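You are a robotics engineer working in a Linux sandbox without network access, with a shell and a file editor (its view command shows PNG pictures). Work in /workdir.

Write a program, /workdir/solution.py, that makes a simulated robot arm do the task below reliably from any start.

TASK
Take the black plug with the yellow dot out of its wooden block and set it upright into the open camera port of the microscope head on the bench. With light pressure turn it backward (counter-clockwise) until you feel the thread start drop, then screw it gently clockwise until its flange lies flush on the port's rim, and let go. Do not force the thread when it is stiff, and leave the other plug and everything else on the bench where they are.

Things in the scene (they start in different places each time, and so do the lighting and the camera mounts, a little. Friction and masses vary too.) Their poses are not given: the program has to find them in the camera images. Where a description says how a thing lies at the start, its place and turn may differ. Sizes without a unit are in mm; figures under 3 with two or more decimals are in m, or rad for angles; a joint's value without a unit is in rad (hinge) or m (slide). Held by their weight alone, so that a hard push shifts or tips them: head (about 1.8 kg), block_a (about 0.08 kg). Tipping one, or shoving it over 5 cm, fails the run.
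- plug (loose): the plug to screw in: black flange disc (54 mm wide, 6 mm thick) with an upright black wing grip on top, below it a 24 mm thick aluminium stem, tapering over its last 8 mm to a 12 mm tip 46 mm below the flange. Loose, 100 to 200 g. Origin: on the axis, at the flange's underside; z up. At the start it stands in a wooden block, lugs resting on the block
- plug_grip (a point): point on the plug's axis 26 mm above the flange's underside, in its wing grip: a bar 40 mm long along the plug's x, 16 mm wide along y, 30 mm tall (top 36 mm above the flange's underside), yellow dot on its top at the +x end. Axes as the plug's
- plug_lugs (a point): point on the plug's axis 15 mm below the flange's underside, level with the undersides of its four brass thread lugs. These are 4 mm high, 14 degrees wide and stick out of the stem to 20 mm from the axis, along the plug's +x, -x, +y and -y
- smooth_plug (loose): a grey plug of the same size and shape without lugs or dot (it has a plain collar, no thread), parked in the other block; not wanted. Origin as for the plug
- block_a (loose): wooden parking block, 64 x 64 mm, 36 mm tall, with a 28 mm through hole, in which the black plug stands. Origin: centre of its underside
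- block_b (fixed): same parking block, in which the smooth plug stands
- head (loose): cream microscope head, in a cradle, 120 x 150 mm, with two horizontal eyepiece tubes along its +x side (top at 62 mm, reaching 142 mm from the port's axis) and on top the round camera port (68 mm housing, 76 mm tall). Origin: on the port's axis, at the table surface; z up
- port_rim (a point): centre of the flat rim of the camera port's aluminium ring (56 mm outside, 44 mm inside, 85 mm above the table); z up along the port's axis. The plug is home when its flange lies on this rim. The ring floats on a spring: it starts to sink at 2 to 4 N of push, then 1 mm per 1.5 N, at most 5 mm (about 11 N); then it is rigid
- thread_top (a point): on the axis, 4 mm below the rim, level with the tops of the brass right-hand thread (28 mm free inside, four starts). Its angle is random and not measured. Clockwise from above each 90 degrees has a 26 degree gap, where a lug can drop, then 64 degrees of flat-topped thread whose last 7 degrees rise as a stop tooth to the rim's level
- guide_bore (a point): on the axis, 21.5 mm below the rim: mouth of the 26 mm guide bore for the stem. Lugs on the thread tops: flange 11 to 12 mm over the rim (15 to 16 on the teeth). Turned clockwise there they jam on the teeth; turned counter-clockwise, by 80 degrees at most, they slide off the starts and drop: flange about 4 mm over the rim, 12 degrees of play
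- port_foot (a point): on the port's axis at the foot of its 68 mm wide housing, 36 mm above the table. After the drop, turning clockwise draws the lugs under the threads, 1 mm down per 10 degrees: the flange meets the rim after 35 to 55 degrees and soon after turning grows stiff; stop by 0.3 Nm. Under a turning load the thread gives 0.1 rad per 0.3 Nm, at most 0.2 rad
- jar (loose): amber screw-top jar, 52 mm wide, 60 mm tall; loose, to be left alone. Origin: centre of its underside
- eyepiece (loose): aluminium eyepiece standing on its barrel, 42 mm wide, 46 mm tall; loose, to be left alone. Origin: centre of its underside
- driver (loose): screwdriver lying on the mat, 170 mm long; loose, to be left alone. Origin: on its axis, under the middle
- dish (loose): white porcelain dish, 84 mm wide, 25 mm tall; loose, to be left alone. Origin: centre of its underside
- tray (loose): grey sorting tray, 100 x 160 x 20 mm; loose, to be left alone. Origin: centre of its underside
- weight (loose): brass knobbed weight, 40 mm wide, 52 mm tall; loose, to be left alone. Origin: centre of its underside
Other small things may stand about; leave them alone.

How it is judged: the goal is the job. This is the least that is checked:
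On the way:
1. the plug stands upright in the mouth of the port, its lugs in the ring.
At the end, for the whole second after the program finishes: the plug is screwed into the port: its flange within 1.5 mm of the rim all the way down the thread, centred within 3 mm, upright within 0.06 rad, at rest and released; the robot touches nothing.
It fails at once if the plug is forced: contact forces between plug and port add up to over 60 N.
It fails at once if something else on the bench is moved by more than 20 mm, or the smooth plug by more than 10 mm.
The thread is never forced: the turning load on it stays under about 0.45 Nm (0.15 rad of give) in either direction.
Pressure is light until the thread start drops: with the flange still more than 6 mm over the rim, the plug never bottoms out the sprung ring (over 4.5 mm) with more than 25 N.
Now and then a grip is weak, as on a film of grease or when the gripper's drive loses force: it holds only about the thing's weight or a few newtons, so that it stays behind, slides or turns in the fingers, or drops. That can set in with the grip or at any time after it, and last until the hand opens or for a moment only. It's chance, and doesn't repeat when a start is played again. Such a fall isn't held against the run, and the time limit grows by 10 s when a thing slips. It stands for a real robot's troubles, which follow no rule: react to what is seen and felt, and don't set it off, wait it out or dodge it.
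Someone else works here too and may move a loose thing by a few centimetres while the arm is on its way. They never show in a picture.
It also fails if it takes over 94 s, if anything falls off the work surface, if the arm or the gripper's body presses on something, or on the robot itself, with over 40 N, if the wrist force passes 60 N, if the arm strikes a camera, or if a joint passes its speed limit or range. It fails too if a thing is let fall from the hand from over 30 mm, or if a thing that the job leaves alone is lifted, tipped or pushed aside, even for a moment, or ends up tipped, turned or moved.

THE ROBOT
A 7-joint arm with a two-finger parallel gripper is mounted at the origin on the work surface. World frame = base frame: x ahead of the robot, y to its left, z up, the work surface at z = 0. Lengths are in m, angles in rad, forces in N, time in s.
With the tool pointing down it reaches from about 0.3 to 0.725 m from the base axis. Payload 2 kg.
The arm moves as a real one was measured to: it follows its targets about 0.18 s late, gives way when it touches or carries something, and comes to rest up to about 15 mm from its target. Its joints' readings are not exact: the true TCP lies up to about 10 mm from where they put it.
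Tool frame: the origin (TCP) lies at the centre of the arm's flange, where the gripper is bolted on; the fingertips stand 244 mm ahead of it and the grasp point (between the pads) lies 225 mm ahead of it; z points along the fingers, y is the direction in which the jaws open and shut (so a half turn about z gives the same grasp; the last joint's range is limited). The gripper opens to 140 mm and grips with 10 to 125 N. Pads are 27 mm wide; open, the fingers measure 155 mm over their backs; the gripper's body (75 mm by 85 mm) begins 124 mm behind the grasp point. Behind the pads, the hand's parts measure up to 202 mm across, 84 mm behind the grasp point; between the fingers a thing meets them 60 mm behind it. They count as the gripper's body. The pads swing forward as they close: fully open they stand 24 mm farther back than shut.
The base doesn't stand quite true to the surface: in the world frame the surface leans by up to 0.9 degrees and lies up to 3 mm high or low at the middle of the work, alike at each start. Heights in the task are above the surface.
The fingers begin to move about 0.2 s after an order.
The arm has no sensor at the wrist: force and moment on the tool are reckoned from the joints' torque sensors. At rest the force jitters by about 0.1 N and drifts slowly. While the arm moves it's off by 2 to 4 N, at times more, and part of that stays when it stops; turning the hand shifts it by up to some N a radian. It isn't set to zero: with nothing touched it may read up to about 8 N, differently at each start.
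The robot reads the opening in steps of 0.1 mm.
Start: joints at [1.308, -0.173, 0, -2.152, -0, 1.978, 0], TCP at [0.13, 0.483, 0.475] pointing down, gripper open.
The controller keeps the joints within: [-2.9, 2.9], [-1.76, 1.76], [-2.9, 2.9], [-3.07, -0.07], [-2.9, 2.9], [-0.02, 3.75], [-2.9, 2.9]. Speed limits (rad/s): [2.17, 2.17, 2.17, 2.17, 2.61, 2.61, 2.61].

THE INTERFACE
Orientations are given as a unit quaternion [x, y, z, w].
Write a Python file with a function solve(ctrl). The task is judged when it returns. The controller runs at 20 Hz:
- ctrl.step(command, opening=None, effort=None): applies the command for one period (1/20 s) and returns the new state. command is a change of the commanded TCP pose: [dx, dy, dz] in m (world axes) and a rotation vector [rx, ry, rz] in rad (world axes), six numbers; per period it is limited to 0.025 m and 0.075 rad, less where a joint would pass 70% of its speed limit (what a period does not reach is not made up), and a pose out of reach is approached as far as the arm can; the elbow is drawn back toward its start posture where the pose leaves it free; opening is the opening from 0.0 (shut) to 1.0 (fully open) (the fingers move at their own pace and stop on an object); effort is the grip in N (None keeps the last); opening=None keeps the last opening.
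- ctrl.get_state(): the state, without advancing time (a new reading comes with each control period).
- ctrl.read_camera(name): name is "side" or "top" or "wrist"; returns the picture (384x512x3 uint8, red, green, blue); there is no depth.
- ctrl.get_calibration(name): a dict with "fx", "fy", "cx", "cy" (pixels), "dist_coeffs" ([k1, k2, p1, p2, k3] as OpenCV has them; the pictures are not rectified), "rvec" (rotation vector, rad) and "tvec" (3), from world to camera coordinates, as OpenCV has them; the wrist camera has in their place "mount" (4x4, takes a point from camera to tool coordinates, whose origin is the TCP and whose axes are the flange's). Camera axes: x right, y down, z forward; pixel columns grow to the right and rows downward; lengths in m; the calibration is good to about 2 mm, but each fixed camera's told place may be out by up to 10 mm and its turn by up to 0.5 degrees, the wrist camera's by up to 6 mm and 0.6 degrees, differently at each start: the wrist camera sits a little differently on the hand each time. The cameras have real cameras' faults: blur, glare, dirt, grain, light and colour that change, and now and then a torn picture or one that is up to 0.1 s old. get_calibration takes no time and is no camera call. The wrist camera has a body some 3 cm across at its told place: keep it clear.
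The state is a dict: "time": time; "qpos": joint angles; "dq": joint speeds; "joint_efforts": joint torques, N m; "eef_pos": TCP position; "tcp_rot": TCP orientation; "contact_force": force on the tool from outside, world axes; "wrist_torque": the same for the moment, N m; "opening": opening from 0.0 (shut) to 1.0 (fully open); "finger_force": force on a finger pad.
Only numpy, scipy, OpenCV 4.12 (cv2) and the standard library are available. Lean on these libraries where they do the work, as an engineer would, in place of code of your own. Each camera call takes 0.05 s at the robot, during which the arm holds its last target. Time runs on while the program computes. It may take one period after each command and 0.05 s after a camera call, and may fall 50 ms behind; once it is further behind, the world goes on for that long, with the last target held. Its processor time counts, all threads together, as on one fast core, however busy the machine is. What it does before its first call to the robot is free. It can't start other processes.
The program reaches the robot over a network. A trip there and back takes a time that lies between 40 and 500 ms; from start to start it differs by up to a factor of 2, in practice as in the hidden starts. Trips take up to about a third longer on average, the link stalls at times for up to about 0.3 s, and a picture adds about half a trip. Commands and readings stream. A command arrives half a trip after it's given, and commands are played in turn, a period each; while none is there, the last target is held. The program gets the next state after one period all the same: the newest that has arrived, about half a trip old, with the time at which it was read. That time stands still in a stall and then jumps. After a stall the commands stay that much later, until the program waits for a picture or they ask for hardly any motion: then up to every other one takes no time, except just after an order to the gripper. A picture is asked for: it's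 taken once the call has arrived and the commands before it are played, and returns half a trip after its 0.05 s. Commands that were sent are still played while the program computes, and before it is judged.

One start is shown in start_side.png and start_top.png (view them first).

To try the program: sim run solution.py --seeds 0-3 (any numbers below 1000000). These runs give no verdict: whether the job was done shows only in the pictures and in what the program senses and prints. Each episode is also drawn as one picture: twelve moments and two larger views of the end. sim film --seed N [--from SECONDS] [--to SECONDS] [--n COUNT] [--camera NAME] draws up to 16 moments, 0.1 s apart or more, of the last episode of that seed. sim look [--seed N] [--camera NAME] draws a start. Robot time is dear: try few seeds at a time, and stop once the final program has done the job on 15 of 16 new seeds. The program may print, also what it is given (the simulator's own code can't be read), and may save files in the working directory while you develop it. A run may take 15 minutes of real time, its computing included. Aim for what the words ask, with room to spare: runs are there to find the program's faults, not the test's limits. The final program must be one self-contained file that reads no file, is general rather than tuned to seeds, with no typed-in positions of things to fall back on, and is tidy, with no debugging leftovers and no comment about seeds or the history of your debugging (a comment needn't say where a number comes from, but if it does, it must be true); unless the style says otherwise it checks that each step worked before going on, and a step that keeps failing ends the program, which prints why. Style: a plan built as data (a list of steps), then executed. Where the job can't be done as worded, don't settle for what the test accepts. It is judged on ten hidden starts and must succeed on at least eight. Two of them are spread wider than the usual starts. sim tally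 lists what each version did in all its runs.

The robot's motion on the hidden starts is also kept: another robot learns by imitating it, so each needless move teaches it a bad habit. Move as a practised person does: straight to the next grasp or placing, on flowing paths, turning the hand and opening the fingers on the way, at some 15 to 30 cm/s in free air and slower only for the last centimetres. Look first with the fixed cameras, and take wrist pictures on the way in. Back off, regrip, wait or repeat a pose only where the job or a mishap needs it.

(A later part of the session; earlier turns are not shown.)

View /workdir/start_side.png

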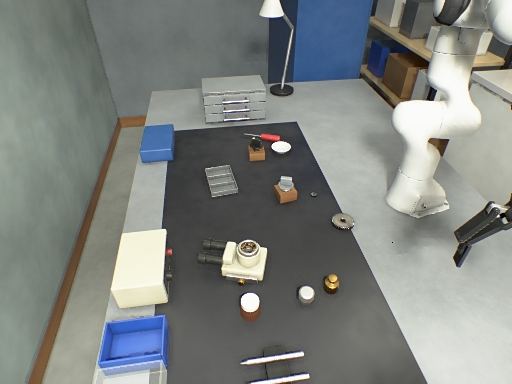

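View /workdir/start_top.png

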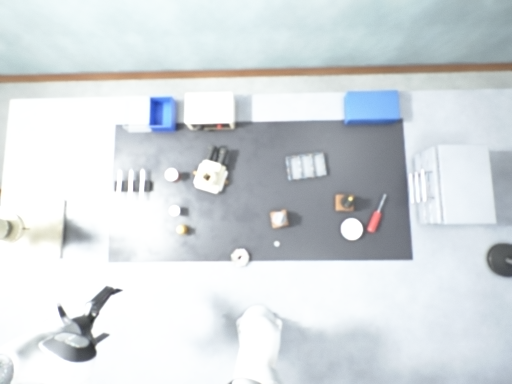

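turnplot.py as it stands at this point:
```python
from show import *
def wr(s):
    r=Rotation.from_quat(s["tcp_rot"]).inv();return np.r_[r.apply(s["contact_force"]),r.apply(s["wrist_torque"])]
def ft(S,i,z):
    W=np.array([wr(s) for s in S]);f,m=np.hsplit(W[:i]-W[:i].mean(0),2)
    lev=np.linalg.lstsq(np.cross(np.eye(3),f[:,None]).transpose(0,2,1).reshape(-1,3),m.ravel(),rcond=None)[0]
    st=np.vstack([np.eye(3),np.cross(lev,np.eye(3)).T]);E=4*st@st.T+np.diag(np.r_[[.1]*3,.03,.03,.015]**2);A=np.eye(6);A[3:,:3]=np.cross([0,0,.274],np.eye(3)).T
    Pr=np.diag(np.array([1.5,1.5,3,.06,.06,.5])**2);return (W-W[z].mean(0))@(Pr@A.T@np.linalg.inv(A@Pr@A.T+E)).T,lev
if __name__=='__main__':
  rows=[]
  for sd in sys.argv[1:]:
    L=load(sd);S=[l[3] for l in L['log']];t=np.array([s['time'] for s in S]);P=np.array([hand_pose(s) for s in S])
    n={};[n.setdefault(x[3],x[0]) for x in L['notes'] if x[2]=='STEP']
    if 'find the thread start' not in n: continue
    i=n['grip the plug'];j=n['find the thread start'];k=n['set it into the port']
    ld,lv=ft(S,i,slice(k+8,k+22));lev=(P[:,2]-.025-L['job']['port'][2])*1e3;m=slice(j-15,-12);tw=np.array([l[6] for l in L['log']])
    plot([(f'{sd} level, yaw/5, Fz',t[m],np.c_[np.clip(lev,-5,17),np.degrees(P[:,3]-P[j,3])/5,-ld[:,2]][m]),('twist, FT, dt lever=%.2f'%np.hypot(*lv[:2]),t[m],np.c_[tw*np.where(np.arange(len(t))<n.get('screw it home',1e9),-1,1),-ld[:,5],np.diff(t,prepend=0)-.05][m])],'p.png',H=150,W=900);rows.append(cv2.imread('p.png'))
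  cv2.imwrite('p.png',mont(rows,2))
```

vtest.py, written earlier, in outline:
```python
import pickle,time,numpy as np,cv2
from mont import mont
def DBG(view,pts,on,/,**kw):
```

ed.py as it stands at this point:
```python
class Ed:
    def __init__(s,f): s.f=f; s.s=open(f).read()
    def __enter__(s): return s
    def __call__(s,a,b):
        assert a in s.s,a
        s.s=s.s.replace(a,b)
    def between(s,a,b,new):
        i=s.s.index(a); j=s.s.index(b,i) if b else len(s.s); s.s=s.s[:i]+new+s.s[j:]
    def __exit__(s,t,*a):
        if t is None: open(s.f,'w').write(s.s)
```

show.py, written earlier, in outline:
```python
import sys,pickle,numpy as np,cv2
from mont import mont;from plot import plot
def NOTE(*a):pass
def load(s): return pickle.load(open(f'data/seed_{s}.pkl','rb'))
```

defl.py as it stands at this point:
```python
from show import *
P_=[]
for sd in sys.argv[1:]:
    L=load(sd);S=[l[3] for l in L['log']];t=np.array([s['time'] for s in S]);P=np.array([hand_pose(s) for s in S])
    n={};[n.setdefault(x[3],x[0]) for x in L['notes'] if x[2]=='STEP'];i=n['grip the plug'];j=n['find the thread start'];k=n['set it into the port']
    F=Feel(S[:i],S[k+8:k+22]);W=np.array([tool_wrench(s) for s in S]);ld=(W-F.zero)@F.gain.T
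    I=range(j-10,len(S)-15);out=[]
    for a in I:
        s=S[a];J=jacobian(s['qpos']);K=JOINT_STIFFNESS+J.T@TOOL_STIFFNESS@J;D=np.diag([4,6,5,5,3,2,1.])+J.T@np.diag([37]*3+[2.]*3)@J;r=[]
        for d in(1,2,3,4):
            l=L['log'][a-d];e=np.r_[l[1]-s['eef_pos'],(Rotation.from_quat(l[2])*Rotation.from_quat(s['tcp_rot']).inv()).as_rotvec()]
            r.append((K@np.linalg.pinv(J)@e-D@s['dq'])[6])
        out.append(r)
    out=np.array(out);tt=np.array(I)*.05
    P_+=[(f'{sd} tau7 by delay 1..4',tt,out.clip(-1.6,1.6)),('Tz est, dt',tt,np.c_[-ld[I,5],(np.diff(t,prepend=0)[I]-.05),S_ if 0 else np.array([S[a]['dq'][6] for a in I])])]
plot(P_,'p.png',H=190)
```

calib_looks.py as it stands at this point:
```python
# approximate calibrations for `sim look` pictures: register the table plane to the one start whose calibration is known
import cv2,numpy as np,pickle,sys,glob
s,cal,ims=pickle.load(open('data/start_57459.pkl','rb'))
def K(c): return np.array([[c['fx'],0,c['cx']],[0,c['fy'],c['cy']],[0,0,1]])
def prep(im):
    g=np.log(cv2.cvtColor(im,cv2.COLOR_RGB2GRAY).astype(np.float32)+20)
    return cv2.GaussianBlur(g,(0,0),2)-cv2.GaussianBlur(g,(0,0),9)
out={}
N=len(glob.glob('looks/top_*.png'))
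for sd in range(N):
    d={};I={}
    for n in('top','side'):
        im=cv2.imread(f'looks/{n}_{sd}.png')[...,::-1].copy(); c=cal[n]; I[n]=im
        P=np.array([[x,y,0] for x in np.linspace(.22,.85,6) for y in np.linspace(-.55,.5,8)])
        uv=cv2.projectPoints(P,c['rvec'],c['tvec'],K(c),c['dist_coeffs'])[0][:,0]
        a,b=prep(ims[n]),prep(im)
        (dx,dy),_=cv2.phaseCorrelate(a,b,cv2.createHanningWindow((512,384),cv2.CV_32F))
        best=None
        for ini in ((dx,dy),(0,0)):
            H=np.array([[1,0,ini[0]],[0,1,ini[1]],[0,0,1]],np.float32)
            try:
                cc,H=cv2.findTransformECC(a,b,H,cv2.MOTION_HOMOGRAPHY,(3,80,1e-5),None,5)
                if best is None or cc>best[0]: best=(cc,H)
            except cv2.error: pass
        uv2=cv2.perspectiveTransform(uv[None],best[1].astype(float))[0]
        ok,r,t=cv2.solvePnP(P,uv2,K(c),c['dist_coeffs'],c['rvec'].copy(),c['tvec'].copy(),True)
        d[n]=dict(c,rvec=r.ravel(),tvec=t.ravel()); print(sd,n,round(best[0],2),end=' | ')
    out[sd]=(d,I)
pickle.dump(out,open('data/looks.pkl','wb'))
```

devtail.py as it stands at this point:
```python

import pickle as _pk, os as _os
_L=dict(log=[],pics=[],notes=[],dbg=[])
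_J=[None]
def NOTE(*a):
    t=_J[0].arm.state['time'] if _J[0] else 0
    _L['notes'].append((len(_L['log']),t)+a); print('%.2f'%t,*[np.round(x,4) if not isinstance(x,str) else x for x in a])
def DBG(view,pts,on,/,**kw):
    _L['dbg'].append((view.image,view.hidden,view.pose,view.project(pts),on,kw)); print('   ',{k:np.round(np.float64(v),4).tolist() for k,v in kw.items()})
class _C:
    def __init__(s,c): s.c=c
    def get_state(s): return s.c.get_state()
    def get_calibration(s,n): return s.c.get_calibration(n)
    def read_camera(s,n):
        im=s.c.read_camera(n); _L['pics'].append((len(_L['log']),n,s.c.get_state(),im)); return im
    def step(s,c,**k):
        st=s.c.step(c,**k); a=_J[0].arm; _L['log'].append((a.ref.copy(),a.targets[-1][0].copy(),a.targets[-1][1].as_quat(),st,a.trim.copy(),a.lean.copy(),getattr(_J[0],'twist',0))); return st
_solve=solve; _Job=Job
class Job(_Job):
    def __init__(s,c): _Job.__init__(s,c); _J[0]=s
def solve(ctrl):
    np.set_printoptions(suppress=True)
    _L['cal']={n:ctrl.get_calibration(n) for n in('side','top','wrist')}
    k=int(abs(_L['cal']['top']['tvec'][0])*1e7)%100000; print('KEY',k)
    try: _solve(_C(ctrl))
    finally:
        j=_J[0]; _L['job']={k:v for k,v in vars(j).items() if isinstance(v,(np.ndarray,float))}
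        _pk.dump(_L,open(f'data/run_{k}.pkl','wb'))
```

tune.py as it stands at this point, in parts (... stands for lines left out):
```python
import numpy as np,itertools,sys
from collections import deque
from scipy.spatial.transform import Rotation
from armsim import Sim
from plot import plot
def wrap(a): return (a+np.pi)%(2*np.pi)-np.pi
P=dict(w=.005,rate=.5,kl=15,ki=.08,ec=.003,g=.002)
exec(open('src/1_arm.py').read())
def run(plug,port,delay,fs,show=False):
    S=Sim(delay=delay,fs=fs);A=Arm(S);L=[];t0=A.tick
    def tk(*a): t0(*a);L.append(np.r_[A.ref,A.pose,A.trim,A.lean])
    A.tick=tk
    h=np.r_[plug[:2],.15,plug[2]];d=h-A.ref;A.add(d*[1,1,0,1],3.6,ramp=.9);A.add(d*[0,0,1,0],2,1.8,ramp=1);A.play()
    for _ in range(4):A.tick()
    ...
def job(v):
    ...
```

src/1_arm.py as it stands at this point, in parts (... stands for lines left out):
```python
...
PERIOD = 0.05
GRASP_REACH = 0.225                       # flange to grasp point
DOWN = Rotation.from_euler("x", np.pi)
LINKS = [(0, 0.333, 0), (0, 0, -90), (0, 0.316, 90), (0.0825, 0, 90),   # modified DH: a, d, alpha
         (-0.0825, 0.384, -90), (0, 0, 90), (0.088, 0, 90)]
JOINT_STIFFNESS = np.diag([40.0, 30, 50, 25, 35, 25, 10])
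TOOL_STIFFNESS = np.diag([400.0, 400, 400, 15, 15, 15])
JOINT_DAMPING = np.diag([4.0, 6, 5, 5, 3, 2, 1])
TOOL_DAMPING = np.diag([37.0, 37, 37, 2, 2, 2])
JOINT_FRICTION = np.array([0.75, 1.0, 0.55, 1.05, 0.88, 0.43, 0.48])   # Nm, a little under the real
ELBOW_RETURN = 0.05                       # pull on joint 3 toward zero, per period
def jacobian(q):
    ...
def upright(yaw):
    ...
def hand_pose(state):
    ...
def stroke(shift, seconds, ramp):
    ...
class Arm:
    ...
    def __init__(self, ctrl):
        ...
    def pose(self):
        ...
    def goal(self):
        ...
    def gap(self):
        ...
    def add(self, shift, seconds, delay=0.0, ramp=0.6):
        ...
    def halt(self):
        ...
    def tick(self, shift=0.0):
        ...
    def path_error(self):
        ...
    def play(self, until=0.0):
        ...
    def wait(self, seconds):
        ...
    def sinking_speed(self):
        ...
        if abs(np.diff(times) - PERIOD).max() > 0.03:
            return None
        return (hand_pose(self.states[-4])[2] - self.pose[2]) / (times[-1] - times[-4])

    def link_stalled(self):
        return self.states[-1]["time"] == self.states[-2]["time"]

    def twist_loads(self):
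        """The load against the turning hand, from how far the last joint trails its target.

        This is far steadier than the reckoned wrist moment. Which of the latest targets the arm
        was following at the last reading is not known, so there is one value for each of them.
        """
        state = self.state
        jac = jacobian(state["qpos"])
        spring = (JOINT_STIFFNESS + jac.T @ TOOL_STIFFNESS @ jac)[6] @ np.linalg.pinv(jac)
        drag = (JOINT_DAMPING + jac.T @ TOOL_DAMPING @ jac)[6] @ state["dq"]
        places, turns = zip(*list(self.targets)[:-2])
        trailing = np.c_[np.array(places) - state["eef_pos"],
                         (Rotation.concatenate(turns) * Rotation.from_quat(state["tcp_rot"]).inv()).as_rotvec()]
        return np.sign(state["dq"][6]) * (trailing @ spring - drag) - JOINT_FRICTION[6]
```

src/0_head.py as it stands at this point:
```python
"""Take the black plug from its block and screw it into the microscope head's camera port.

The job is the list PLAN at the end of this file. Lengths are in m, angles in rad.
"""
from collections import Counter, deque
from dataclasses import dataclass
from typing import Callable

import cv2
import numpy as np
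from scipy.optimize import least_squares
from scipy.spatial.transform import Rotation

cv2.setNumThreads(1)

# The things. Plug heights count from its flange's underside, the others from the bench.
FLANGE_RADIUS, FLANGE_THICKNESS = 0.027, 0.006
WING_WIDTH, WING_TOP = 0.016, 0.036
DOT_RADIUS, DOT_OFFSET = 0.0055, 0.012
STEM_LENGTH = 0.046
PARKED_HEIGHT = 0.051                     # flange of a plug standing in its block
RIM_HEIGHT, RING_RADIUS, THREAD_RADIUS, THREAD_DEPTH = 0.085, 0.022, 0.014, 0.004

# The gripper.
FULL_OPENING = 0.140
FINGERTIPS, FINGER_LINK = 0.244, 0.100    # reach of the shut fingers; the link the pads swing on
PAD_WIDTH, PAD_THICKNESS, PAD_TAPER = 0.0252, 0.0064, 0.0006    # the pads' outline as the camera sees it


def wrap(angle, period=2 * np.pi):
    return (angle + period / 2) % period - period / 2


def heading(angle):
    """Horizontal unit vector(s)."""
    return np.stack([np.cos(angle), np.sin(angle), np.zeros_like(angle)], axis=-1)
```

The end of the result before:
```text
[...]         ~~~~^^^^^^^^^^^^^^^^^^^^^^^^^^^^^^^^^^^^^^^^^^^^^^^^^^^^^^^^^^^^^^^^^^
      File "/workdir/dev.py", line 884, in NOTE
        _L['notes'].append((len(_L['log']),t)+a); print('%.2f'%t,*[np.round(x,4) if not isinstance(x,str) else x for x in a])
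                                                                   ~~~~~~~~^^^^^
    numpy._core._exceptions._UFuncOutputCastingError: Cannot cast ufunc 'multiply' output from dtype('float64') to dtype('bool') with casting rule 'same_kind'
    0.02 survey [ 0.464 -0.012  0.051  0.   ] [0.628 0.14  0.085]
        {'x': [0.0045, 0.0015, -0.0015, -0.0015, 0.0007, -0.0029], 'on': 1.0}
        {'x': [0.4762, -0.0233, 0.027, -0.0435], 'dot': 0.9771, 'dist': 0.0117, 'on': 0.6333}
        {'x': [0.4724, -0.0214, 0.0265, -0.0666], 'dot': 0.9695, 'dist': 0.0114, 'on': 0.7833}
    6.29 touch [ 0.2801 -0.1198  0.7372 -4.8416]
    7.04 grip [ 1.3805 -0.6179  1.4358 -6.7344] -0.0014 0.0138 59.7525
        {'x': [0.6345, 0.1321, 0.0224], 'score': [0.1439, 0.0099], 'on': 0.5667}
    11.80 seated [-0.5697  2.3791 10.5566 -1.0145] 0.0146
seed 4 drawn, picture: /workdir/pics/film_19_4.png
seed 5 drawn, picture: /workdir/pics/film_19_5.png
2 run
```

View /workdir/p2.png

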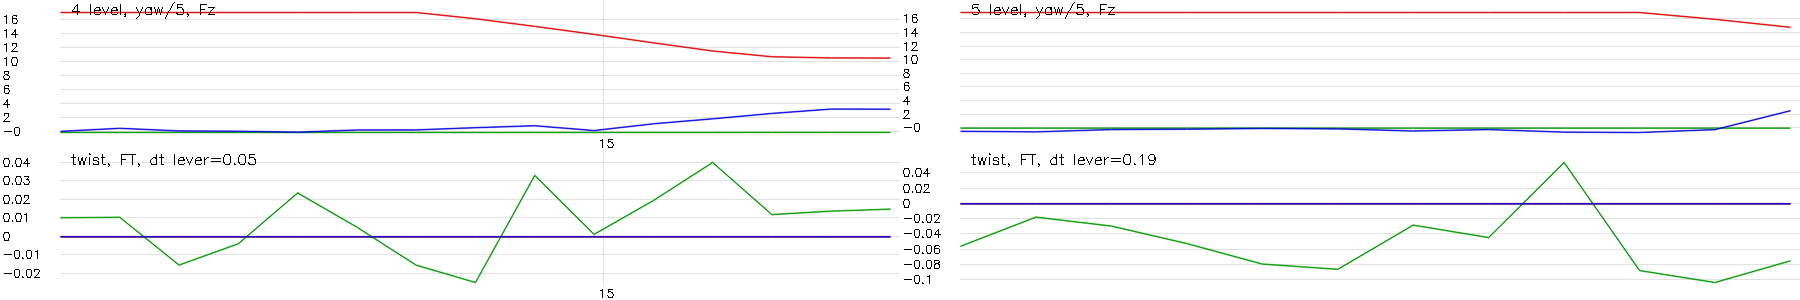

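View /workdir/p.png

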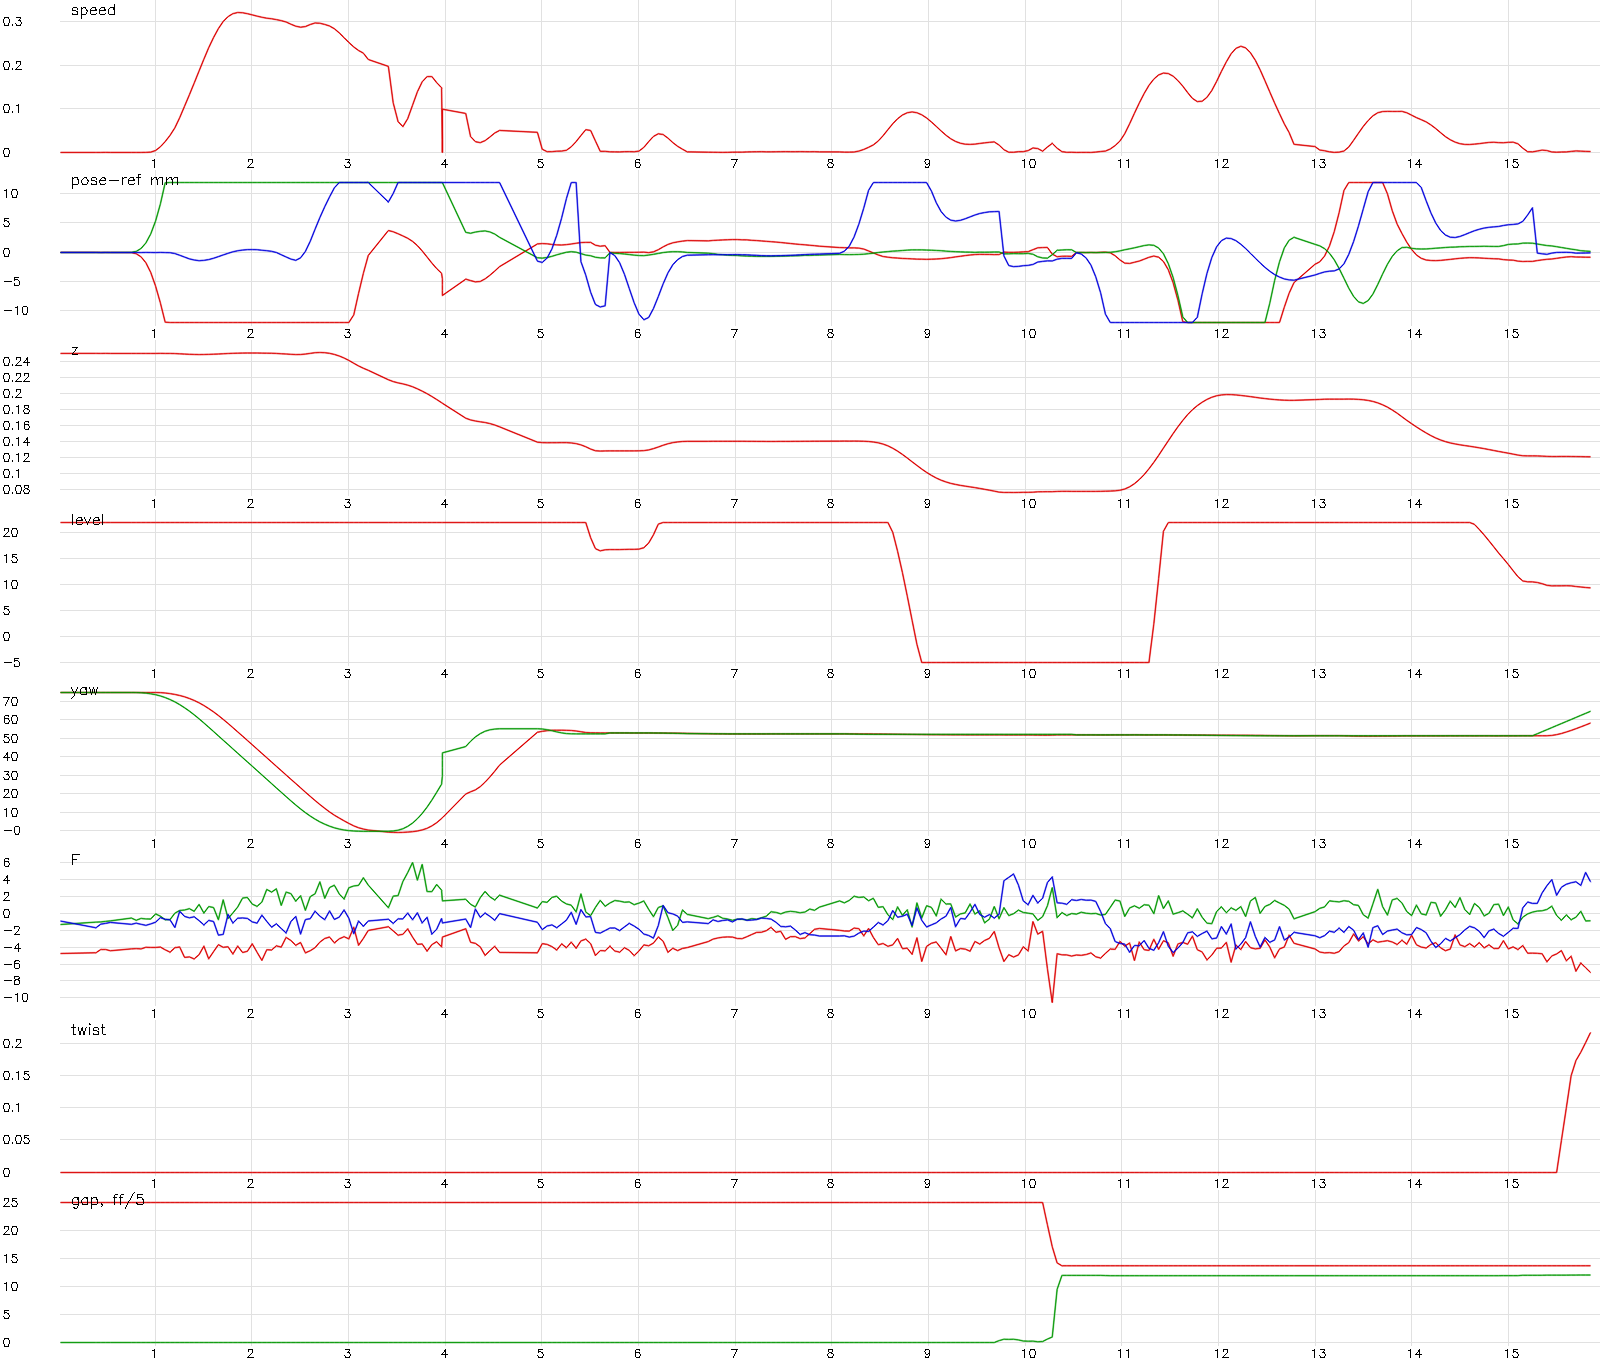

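```bash
cd /workdir; sed -i 's/np.round(x,4) if not isinstance(x,str)/np.round(np.float64(x),4) if not isinstance(x,str)/' devtail.py
cat > tw.py <<'E'
from turnplot import *
np.set_printoptions(precision=2,suppress=True,linewidth=200)
sd=sys.argv[1];L=load(sd);S=[l[3] for l in L['log']];n={x[3]:x[0] for x in L['notes'] if x[2]=='STEP'};j=n[sys.argv[2] if len(sys.argv)>2 else 'find the thread start'];k=n['set it into the port']
ld,_=ft(S,n['grip the plug'],slice(k+8,k+22));A=Arm.__new__(Arm)
for a in range(j,min(len(S),j+int(sys.argv[3]) if len(sys.argv)>3 else j+20)):
    A.state=S[a];A.targets=[(l[1],Rotation.from_quat(l[2])) for l in L['log'][a-13:a+1]]
    print('%.3f dq %.2f est %.2f FT %.2f'%(S[a]['time'],S[a]['dq'][6],L['log'][a][6],-ld[a,5]),A.twist_loads()[::-1][:6],'lean',L['log'][a][5],'q2 %.2f q3 %.2f'%tuple(S[a]['qpos'][1:3]),S[a]['dq'][[0,2]])
E
python3 tw.py 4; python3 tw.py 5
cat > yawtest.py <<'E'
from vtest import *
import glob
def wing(view,place):
    r,g,b=cv2.split(np.float32(view.image));patch=Plan2D(place,0.06,0.001)
    wood=patch.draw(view,(r-b)/(r+b+50),0.04)
    s=patch.ring(wood,.026,.036)-patch.ring(wood,.046,.052)-.5*patch.ring(wood,0,.02);s[np.hypot(*np.mgrid[-60:61,-60:61])>12]=-9
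    c=patch.place(patch.peaks(s,1,.01)[0],0);patch=Plan2D(c,0.04,0.001)
    y=patch.draw(view,2*g-b,PARKED_HEIGHT+WING_TOP);sp=patch.ring(y,0,.006)-patch.ring(y,.008,.013);sp[np.hypot(*np.mgrid[-40:41,-40:41])>18]=-999
    d=np.array(patch.peaks(sp,1,.01)[0])-40;yaw=np.arctan2(d[1],d[0])
    im=cv2.resize(cv2.normalize(patch.draw(view,view.image,.087),None,0,255,cv2.NORM_MINMAX)[...,::-1],None,fx=2,fy=2);cv2.line(im,(81,81),(81+int(d[1])*5,81+int(d[0])*5),(0,255,0));return yaw,np.hypot(*d),im
L=pickle.load(open('data/looks.pkl','rb'));o=[]
for sd,(cal,I) in L.items():
    T,Sd=View(I['top'],cal['top']),View(I['side'],cal['side']);p=survey(T,Sd)[0][0];y,d,im=wing(T,p);cv2.putText(im,'%d %.2f %d'%(sd,y,d),(2,12),0,.45,(255,255,0));o.append(im)
cv2.imwrite('m.png',mont(o,10))
E
python3 yawtest.py
```

View /workdir/m.png

```text
15.292 dq 0.00 est 0.00 FT 0.00 [-0.93 -0.93 -0.93 -0.93 -0.94 -0.94] lean [ 0.88  0.89 -0.76 -1.    0.88  1.   -1.  ] q2 0.24 q3 0.05 [ 0.01 -0.01]
15.342 dq 0.00 est 0.00 FT -0.01 [-0.93 -0.93 -0.93 -0.93 -0.93 -0.93] lean [ 0.74  0.84 -0.52 -1.    0.76  1.   -1.  ] q2 0.24 q3 0.05 [ 0.01 -0.01]
15.392 dq -0.00 est 0.00 FT -0.02 [ 0.44 -0.04 -0.04 -0.04 -0.03 -0.03] lean [ 0.6   0.85 -0.28 -1.    0.64  1.   -1.  ] q2 0.24 q3 0.05 [ 0.01 -0.01]
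15.442 dq -0.10 est 0.00 FT -0.04 [ 0.56  0.08 -0.4  -0.4  -0.4  -0.4 ] lean [ 0.45  0.91 -0.04 -1.    0.52  1.   -1.  ] q2 0.24 q3 0.05 [ 0. -0.]
15.492 dq -0.19 est 0.00 FT -0.01 [ 0.58  0.1  -0.38 -0.86 -0.86 -0.86] lean [ 0.29  0.88  0.2  -1.    0.4   1.   -1.  ] q2 0.24 q3 0.05 [ 0. -0.]
15.542 dq -0.25 est 0.05 FT -0.04 [ 0.6   0.13 -0.35 -0.83 -1.31 -1.31] lean [ 0.13  0.81  0.44 -1.    0.28  1.   -1.  ] q2 0.24 q3 0.05 [ 0. -0.]
15.592 dq -0.29 est 0.10 FT -0.06 [ 0.63  0.15 -0.33 -0.81 -1.28 -1.77] lean [-0.03  0.75  0.68 -1.    0.17  1.   -1.  ] q2 0.24 q3 0.05 [ 0. -0.]
15.642 dq -0.32 est 0.15 FT -0.10 [ 0.65  0.17 -0.31 -0.79 -1.26 -1.74] lean [-0.21  0.69  0.91 -1.    0.06  1.   -1.  ] q2 0.24 q3 0.05 [-0. -0.]
15.692 dq -0.34 est 0.17 FT -0.09 [ 0.67  0.19 -0.29 -0.77 -1.25 -1.73] lean [-0.39  0.64  1.   -1.   -0.05  1.   -1.  ] q2 0.24 q3 0.05 [ 0. -0.]
15.742 dq -0.35 est 0.19 FT -0.12 [ 0.68  0.2  -0.28 -0.76 -1.24 -1.72] lean [-0.57  0.64  1.   -1.   -0.17  1.   -1.  ] q2 0.24 q3 0.05 [-0. -0.]
15.792 dq -0.36 est 0.20 FT -0.12 [ 0.7   0.22 -0.26 -0.74 -1.22 -1.7 ] lean [-0.76  0.62  1.   -1.   -0.29  1.   -1.  ] q2 0.24 q3 0.05 [ 0. -0.]
15.842 dq -0.36 est 0.22 FT -0.11 [ 0.71  0.23 -0.25 -0.73 -1.21 -1.69] lean [-0.95  0.59  1.   -1.   -0.41  1.   -1.  ] q2 0.24 q3 0.05 [0. 0.]
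11.850 dq -0.00 est 0.00 FT -0.08 [-0.02 -0.04 -0.05 -0.06 -0.07 -0.09] lean [ 0.5  1.  -0.5 -1.  -0.   1.  -1. ] q2 0.38 q3 0.02 [ 0. -0.]
11.900 dq -0.00 est 0.00 FT -0.08 [-0.01 -0.03 -0.04 -0.05 -0.06 -0.08] lean [ 0.    1.    0.   -1.   -0.37  1.   -1.  ] q2 0.38 q3 0.02 [ 0. -0.]
11.950 dq -0.00 est 0.00 FT -0.13 [ 0.52 -0.01 -0.02 -0.04 -0.05 -0.06] lean [-0.5   1.    0.5  -1.   -0.73  1.   -1.  ] q2 0.38 q3 0.02 [-0. -0.]
12.000 dq -0.11 est 0.00 FT -0.17 [ 0.63  0.14 -0.39 -0.4  -0.42 -0.43] lean [-1.  1.  1. -1. -1.  1. -1.] q2 0.38 q3 0.02 [-0. -0.]
12.050 dq -0.20 est 0.00 FT -0.16 [ 0.66  0.17 -0.32 -0.85 -0.87 -0.88] lean [-1.  1.  1. -1. -1.  1. -1.] q2 0.38 q3 0.02 [ 0. -0.]
12.100 dq -0.26 est 0.05 FT -0.25 [ 0.7   0.21 -0.28 -0.77 -1.3  -1.32] lean [-1.  1.  1. -1. -1.  1. -1.] q2 0.38 q3 0.02 [-0.  0.]
12.150 dq -0.30 est 0.10 FT -0.19 [ 0.71  0.24 -0.25 -0.75 -1.24 -1.77] lean [-1.    0.99  1.   -1.   -1.    1.   -1.  ] q2 0.38 q3 0.02 [-0.  0.]
12.200 dq -0.32 est 0.15 FT -0.38 [ 0.73  0.26 -0.21 -0.7  -1.19 -1.68] lean [-1.    0.99  1.   -1.   -1.    1.   -1.  ] q2 0.38 q3 0.02 [-0. -0.]
12.250 dq -0.34 est 0.20 FT -0.26 [ 0.71  0.24 -0.23 -0.7  -1.19 -1.68] lean [-1.  1.  1. -1. -1.  1. -1.] q2 0.38 q3 0.02 [-0.  0.]
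```

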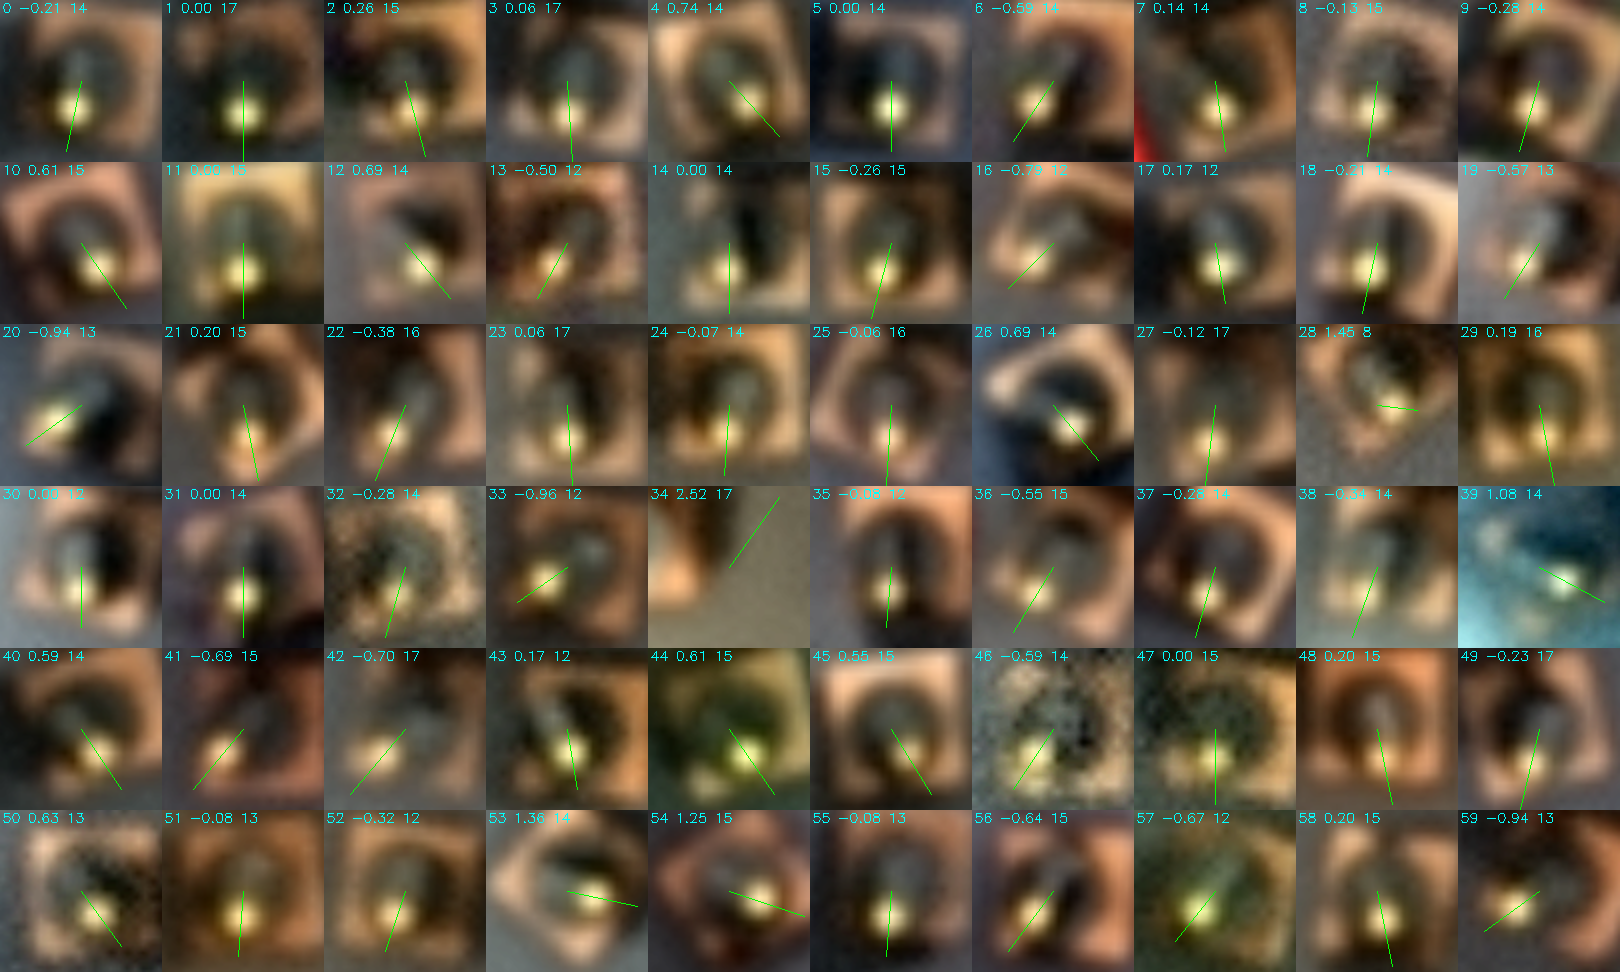

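```bash
cd /workdir; cat > tw2.py <<'E'
from turnplot import *
PP=[]
for sd in sys.argv[1:]:
    L=load(sd);S=[l[3] for l in L['log']];n={x[3]:x[0] for x in L['notes'] if x[2]=='STEP'};k=n['set it into the port']
    ld,_=ft(S,n['grip the plug'],slice(k+8,k+22));o=[]
    I=range(n['grip the plug'],len(S))
    for a in I:
        s=S[a];J=jacobian(s['qpos']);K=JOINT_STIFFNESS+J.T@TOOL_STIFFNESS@J;D=JOINT_DAMPING+J.T@TOOL_DAMPING@J;Ji=np.linalg.pinv(J)
        l=L['log'][a-3];e=np.r_[l[1]-s['eef_pos'],(Rotation.from_quat(l[2])*Rotation.from_quat(s['tcp_rot']).inv()).as_rotvec()]
        u=s['joint_efforts']+J.T@np.r_[s['contact_force'],s['wrist_torque']];m=K@Ji@e-D@s['dq']
        nv=(np.eye(7)-Ji@J)[:,2];nv/=np.linalg.norm(nv);al=nv@(u-m)/(nv@JOINT_STIFFNESS@nv)
        o.append([m[6]-u[6],m[6]-u[6]+10*nv[6]*al,-ld[a,5],u[6]/5])
    PP.append((sd,np.array(I)*.05,np.clip(o,-.5,.5)))
plot(PP,'p.png',H=250)
E
python3 tw2.py 0 4 5 6 7
```

View /workdir/p.png

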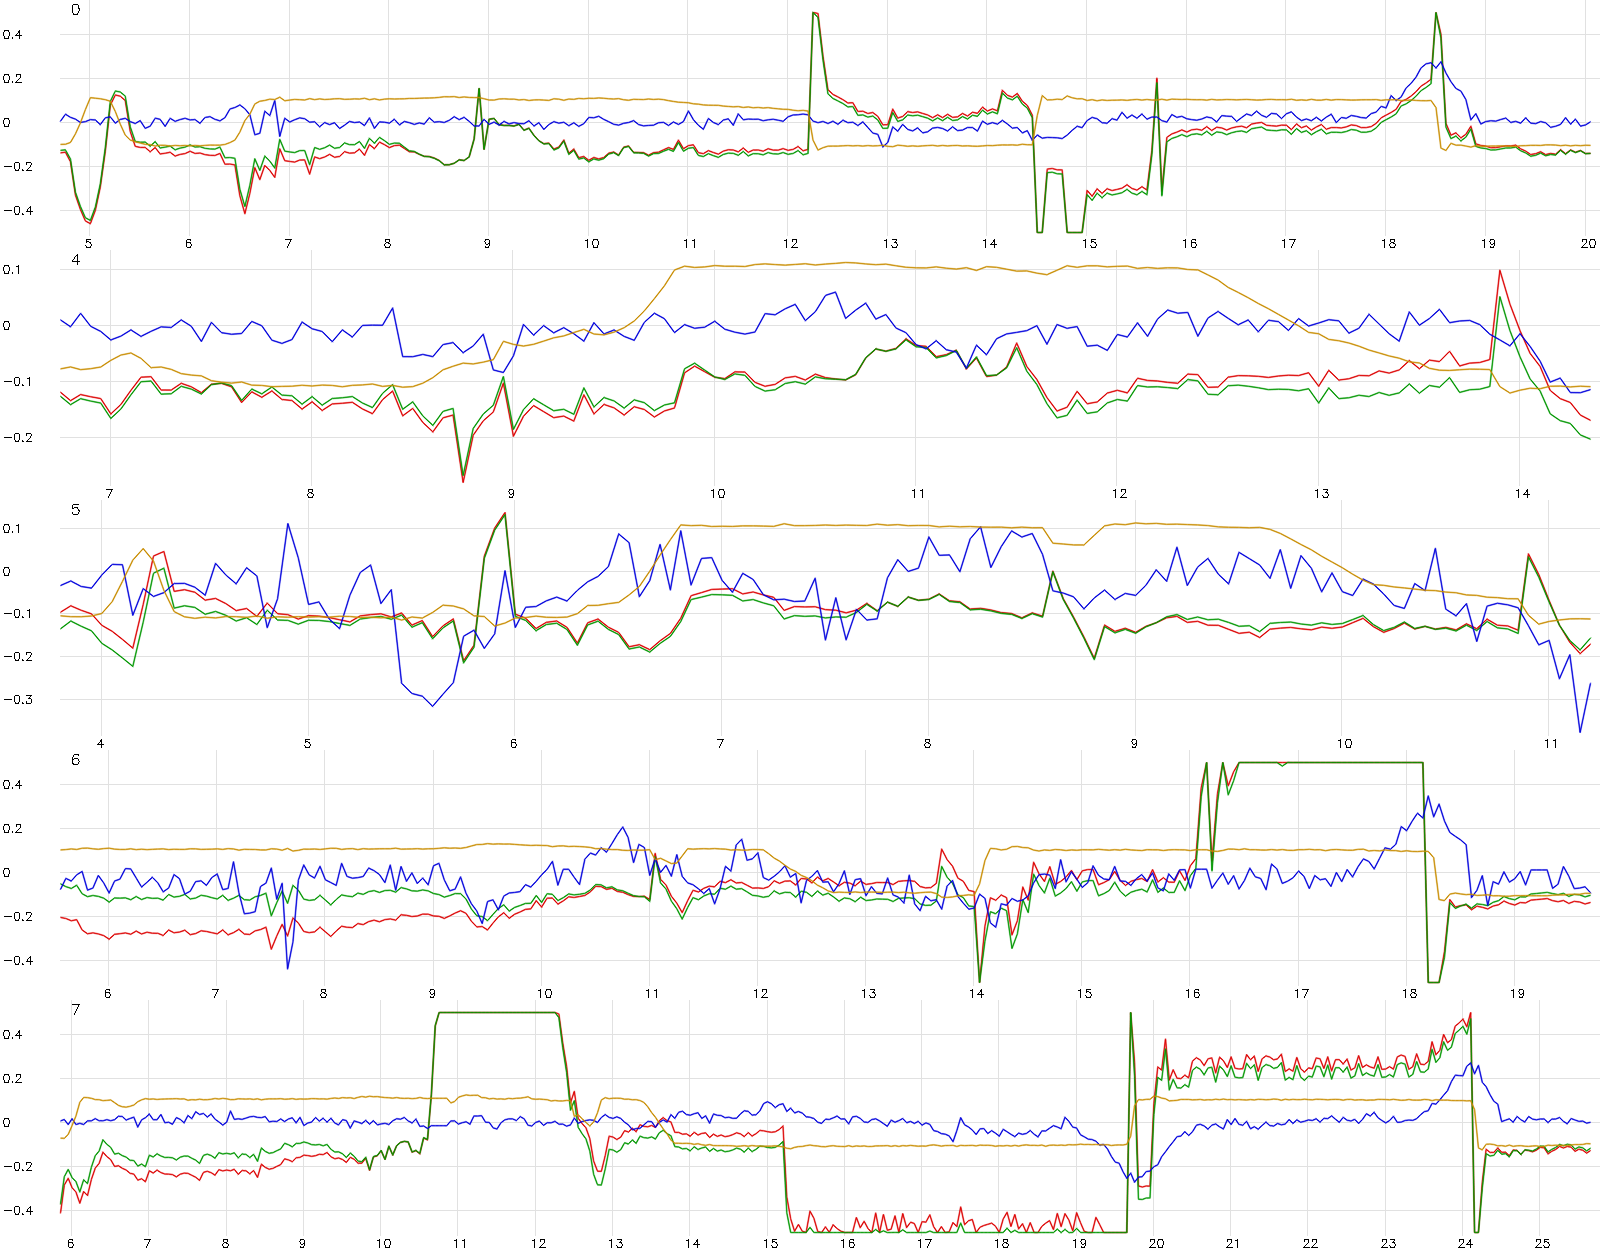

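```bash
cd /workdir; python3 - <<'E'
from ed import Ed
with Ed('src/1_arm.py') as r:
    r.between("\n    def twist_loads",None,'''

class TwistGauge:
    """The load that resists turning the hand, positive when it is turned clockwise.

    The reckoned wrist moment strays by several tenths of a Nm, so the load is read from how far
    the last joint trails its target. That needs the target the arm was following at the reading.
    Its age changes with the link, and is found anew whenever the load would otherwise seem to
    change faster than the thread's spring allows.
    """

    def __init__(self, arm):
        """To be made while the hand is neither turning nor twisted."""
        self.arm, self.zero = arm, 0.0
        self.zero = self.readings()[-4]
        self.load, self.age = 0.0, 3.0

    def readings(self):
        """The load as it would be for each of the latest targets, oldest first."""
        state = self.arm.state
        jac = jacobian(state["qpos"])
        inverse = np.linalg.pinv(jac)
        places, turns = zip(*self.arm.targets)
        trailing = np.c_[np.array(places) - state["eef_pos"],
                         (Rotation.concatenate(turns) * Rotation.from_quat(state["tcp_rot"]).inv()).as_rotvec()]
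        drive = (trailing @ inverse.T @ (JOINT_STIFFNESS + jac.T @ TOOL_STIFFNESS @ jac)
                 - (JOINT_DAMPING + jac.T @ TOOL_DAMPING @ jac) @ state["dq"])
        unloaded = state["joint_efforts"] + jac.T @ np.r_[state["contact_force"], state["wrist_torque"]]
        spare = drive - unloaded
        elbow = (np.eye(7) - inverse @ jac)[:, 2]     # the elbow's own trailing does not show in the pose
        pull = JOINT_STIFFNESS @ elbow
        return spare[:, 6] - spare @ elbow * pull[6] / (elbow @ pull) - self.zero

    def update(self):
        """Call once after every period."""
        before, now = self.arm.states[-2:]
        readings = self.readings()[::-1]
        ages = np.linspace(1, len(readings) - 1, 200)
        self.age = np.clip(self.age + 1 - (now["time"] - before["time"]) / PERIOD, ages[0], ages[-1])
        if now["time"] > before["time"]:
            load = np.interp(self.age, np.arange(len(readings)), readings)
            most = 1.1 * THREAD_STIFFNESS * abs(wrap(hand_pose(now)[3] - hand_pose(before)[3])) + 0.012
            self.load = np.clip(load, self.load - most, self.load + most)
            misfit = abs(np.interp(ages, np.arange(len(readings)), readings) - self.load)
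            if self.load != load:
                self.age = ages[np.argmin(misfit + 0.01 * abs(ages - self.age))]
        return self.load
''')
with Ed('src/0_head.py') as r:
    r("\n# The gripper","THREAD_STIFFNESS = 3.0                    # Nm/rad\n\n# The gripper")
E
cat > tw3.py <<'E'
from turnplot import *
PP=[]
for sd in sys.argv[1:]:
    L=load(sd);S=[l[3] for l in L['log']];n={x[3]:x[0] for x in L['notes'] if x[2]=='STEP'};k=n['set it into the port'];j=n['find the thread start']
    ld,_=ft(S,n['grip the plug'],slice(k+8,k+22));o=[];A=Arm.__new__(Arm);I=range(j-1,len(S)-15)
    for a in I:
        A.state=S[a];A.states=S[:a+1];A.targets=[(l[1],Rotation.from_quat(l[2])) for l in L['log'][a-13:a+1]]
        if a==j-1:G=TwistGauge(A)
        o.append([G.update(),-ld[a,5],G.age/10-.3,S[a]['time']-S[a-1]['time']-.05])
    PP.append((sd,np.array(I)*.05,np.clip(o,-.5,.5)))
plot(PP,'p.png',H=250)
E
python3 tw3.py 0 6 7
```

View /workdir/p.png

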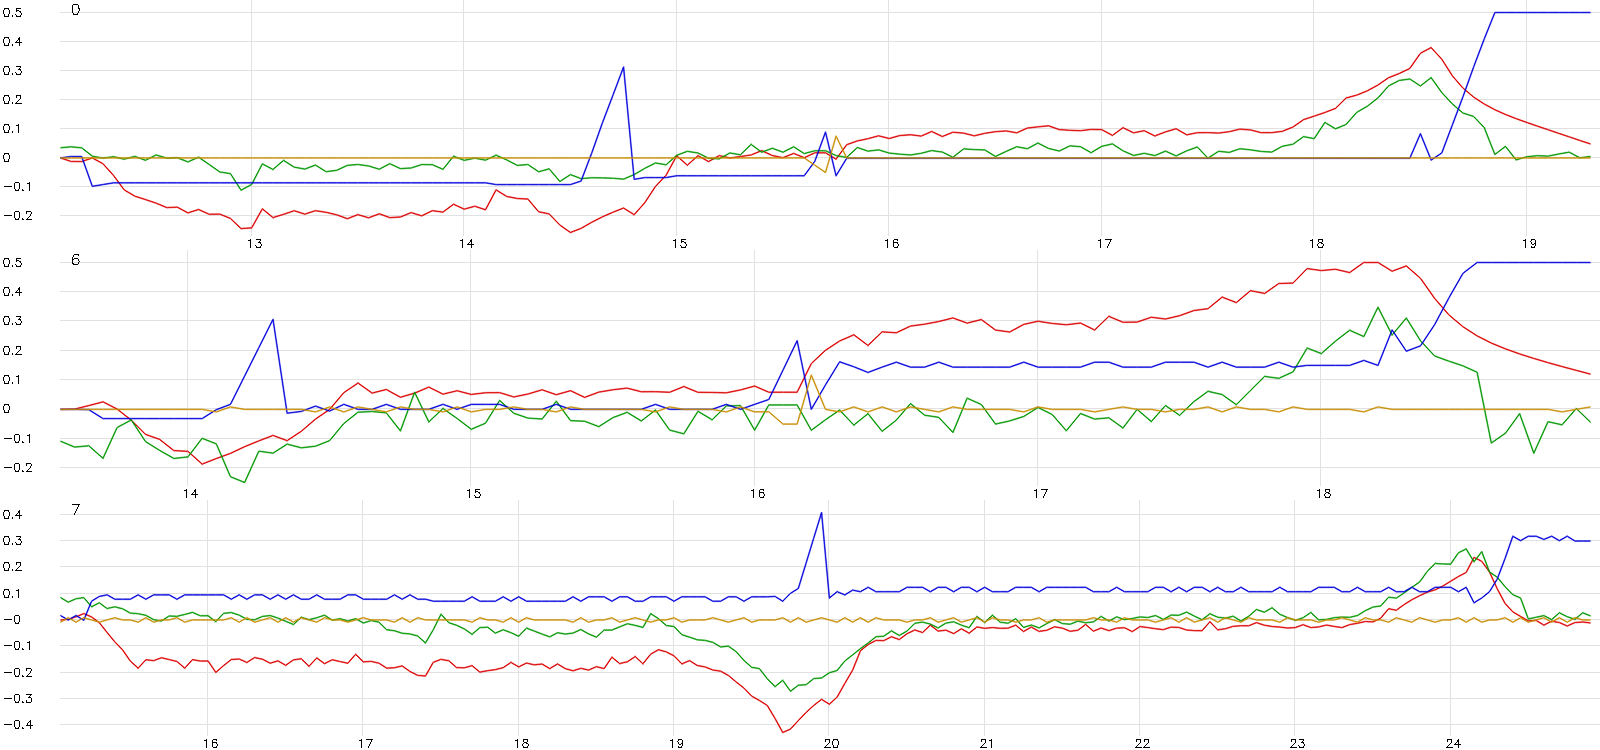

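```bash
cd /workdir; cat > fit7.py <<'E'
from show import *
from scipy.signal import lfilter
np.set_printoptions(precision=3,suppress=True,linewidth=200)
cal,log,pics=pickle.load(open('data/p1.pkl','rb'))
S=[l[2] for l in log];t=np.array([s['time'] for s in S]);yc=np.array([np.arctan2(*Rotation.from_quat(l[1]).as_matrix()[1::-1,0]) for l in log]);y=np.array([hand_pose(s)[3] for s in S])
u=np.array([(s['joint_efforts']+jacobian(s['qpos']).T@np.r_[s['contact_force'],s['wrist_torque']])[6] for s in S]);dq=np.array([s['dq'] for s in S]);q=np.array([s['qpos'] for s in S])
for i in list(range(495,512))+list(range(545,562))+list(range(594,606)): print(i,'%.3f cmd %.4f y %.4f dy %.3f dq7 %.3f dq7fd %.3f u %.3f'%(t[i],yc[i],y[i],(y[i]-y[i-1])/.05,dq[i,6],(q[i,6]-q[i-1,6])/.05,u[i]),dq[i,[0,2]])
E
python3 fit7.py
```

```text
495 25.917 cmd 0.0000 y 0.0176 dy -0.000 dq7 -0.001 dq7fd 0.000 u 0.515 [ 0.016 -0.015]
496 26.083 cmd 0.0000 y 0.0176 dy -0.000 dq7 -0.001 dq7fd -0.000 u 0.524 [ 0.01  -0.011]
497 26.133 cmd 0.0163 y 0.0176 dy 0.000 dq7 0.000 dq7fd 0.000 u 0.525 [ 0.008 -0.009]
498 26.183 cmd 0.0327 y 0.0176 dy 0.000 dq7 -0.000 dq7fd -0.000 u 0.514 [ 0.01 -0.01]
499 26.233 cmd 0.0490 y 0.0177 dy 0.001 dq7 0.001 dq7fd -0.000 u 0.130 [ 0.009 -0.006]
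500 26.283 cmd 0.0653 y 0.0180 dy 0.007 dq7 0.001 dq7fd 0.000 u -0.259 [ 0.012 -0.001]
501 26.333 cmd 0.0816 y 0.0189 dy 0.018 dq7 -0.021 dq7fd -0.002 u -0.580 [ 0.018 -0.001]
502 26.383 cmd 0.0980 y 0.0232 dy 0.085 dq7 -0.108 dq7fd -0.066 u -0.570 [0.021 0.   ]
503 26.433 cmd 0.1143 y 0.0315 dy 0.165 dq7 -0.176 dq7fd -0.145 u -0.551 [ 0.018 -0.001]
504 26.483 cmd 0.1306 y 0.0424 dy 0.219 dq7 -0.224 dq7fd -0.202 u -0.556 [ 0.014 -0.001]
505 26.533 cmd 0.1469 y 0.0551 dy 0.254 dq7 -0.258 dq7fd -0.242 u -0.545 [ 0.01  -0.002]
506 26.583 cmd 0.1633 y 0.0690 dy 0.277 dq7 -0.281 dq7fd -0.271 u -0.522 [ 0.007 -0.005]
507 26.633 cmd 0.1796 y 0.0836 dy 0.292 dq7 -0.297 dq7fd -0.290 u -0.521 [ 0.006 -0.005]
508 26.683 cmd 0.1959 y 0.0987 dy 0.303 dq7 -0.311 dq7fd -0.304 u -0.518 [ 0.004 -0.004]
509 26.733 cmd 0.2122 y 0.1142 dy 0.309 dq7 -0.316 dq7fd -0.312 u -0.519 [ 0.003 -0.007]
510 26.783 cmd 0.2286 y 0.1299 dy 0.315 dq7 -0.321 dq7fd -0.318 u -0.510 [ 0.001 -0.006]
511 26.833 cmd 0.2449 y 0.1458 dy 0.319 dq7 -0.323 dq7fd -0.322 u -0.509 [ 0.003 -0.004]
545 28.533 cmd 0.8000 y 0.6402 dy 0.326 dq7 -0.327 dq7fd -0.326 u -0.507 [ 0.004 -0.003]
546 28.583 cmd 0.8000 y 0.6566 dy 0.327 dq7 -0.325 dq7fd -0.327 u -0.511 [ 0.004 -0.002]
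547 28.633 cmd 0.7837 y 0.6729 dy 0.326 dq7 -0.325 dq7fd -0.326 u -0.507 [ 0.002 -0.002]
548 28.683 cmd 0.7673 y 0.6892 dy 0.326 dq7 -0.326 dq7fd -0.327 u -0.522 [ 0.001 -0.003]
549 28.733 cmd 0.7510 y 0.7056 dy 0.328 dq7 -0.327 dq7fd -0.327 u -0.515 [ 0.002 -0.004]
550 28.783 cmd 0.7347 y 0.7219 dy 0.326 dq7 -0.328 dq7fd -0.326 u -0.514 [ 0.003 -0.002]
551 28.833 cmd 0.7184 y 0.7380 dy 0.322 dq7 -0.302 dq7fd -0.323 u -0.476 [ 0.003 -0.003]
552 28.883 cmd 0.7020 y 0.7505 dy 0.251 dq7 -0.186 dq7fd -0.251 u -0.437 [ 0.005 -0.008]
553 28.933 cmd 0.6857 y 0.7554 dy 0.098 dq7 -0.024 dq7fd -0.101 u -0.455 [ 0.007 -0.011]
554 28.983 cmd 0.6694 y 0.7552 dy -0.003 dq7 0.001 dq7fd -0.002 u -0.140 [ 0.009 -0.017]
555 29.033 cmd 0.6531 y 0.7548 dy -0.009 dq7 -0.001 dq7fd -0.000 u 0.260 [ 0.008 -0.022]
556 29.083 cmd 0.6367 y 0.7539 dy -0.019 dq7 0.020 dq7fd 0.003 u 0.558 [ 0.005 -0.025]
557 29.133 cmd 0.6204 y 0.7496 dy -0.085 dq7 0.106 dq7fd 0.064 u 0.584 [ 0.005 -0.026]
558 29.183 cmd 0.6041 y 0.7414 dy -0.164 dq7 0.176 dq7fd 0.143 u 0.549 [ 0.007 -0.026]
559 29.233 cmd 0.5878 y 0.7305 dy -0.218 dq7 0.224 dq7fd 0.201 u 0.546 [ 0.008 -0.022]
560 29.283 cmd 0.5714 y 0.7178 dy -0.253 dq7 0.257 dq7fd 0.241 u 0.527 [ 0.01 -0.02]
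561 29.333 cmd 0.5551 y 0.7040 dy -0.276 dq7 0.283 dq7fd 0.270 u 0.521 [ 0.012 -0.017]
594 30.983 cmd 0.0163 y 0.1714 dy -0.325 dq7 0.327 dq7fd 0.326 u 0.511 [ 0.01  -0.009]
595 31.033 cmd 0.0000 y 0.1550 dy -0.327 dq7 0.327 dq7fd 0.326 u 0.509 [ 0.01  -0.008]
596 31.083 cmd 0.0000 y 0.1387 dy -0.326 dq7 0.326 dq7fd 0.326 u 0.506 [ 0.009 -0.008]
597 31.133 cmd 0.0000 y 0.1224 dy -0.326 dq7 0.326 dq7fd 0.326 u 0.508 [ 0.008 -0.007]
598 31.183 cmd 0.0000 y 0.1061 dy -0.327 dq7 0.326 dq7fd 0.326 u 0.497 [ 0.008 -0.007]
599 31.233 cmd 0.0000 y 0.0898 dy -0.326 dq7 0.328 dq7fd 0.326 u 0.509 [ 0.008 -0.01 ]
600 31.283 cmd 0.0000 y 0.0735 dy -0.326 dq7 0.326 dq7fd 0.326 u 0.513 [ 0.008 -0.009]
601 31.333 cmd 0.0000 y 0.0573 dy -0.322 dq7 0.301 dq7fd 0.323 u 0.461 [ 0.008 -0.006]
602 31.383 cmd 0.0000 y 0.0447 dy -0.253 dq7 0.209 dq7fd 0.254 u 0.460 [ 0.007 -0.004]
603 31.433 cmd 0.0000 y 0.0361 dy -0.172 dq7 0.141 dq7fd 0.173 u 0.483 [ 0.003 -0.003]
604 31.483 cmd 0.0000 y 0.0303 dy -0.115 dq7 0.096 dq7fd 0.117 u 0.491 [ 0.    -0.001]
605 31.533 cmd 0.0000 y 0.0265 dy -0.077 dq7 0.064 dq7fd 0.079 u 0.520 [0.002 0.001]
```

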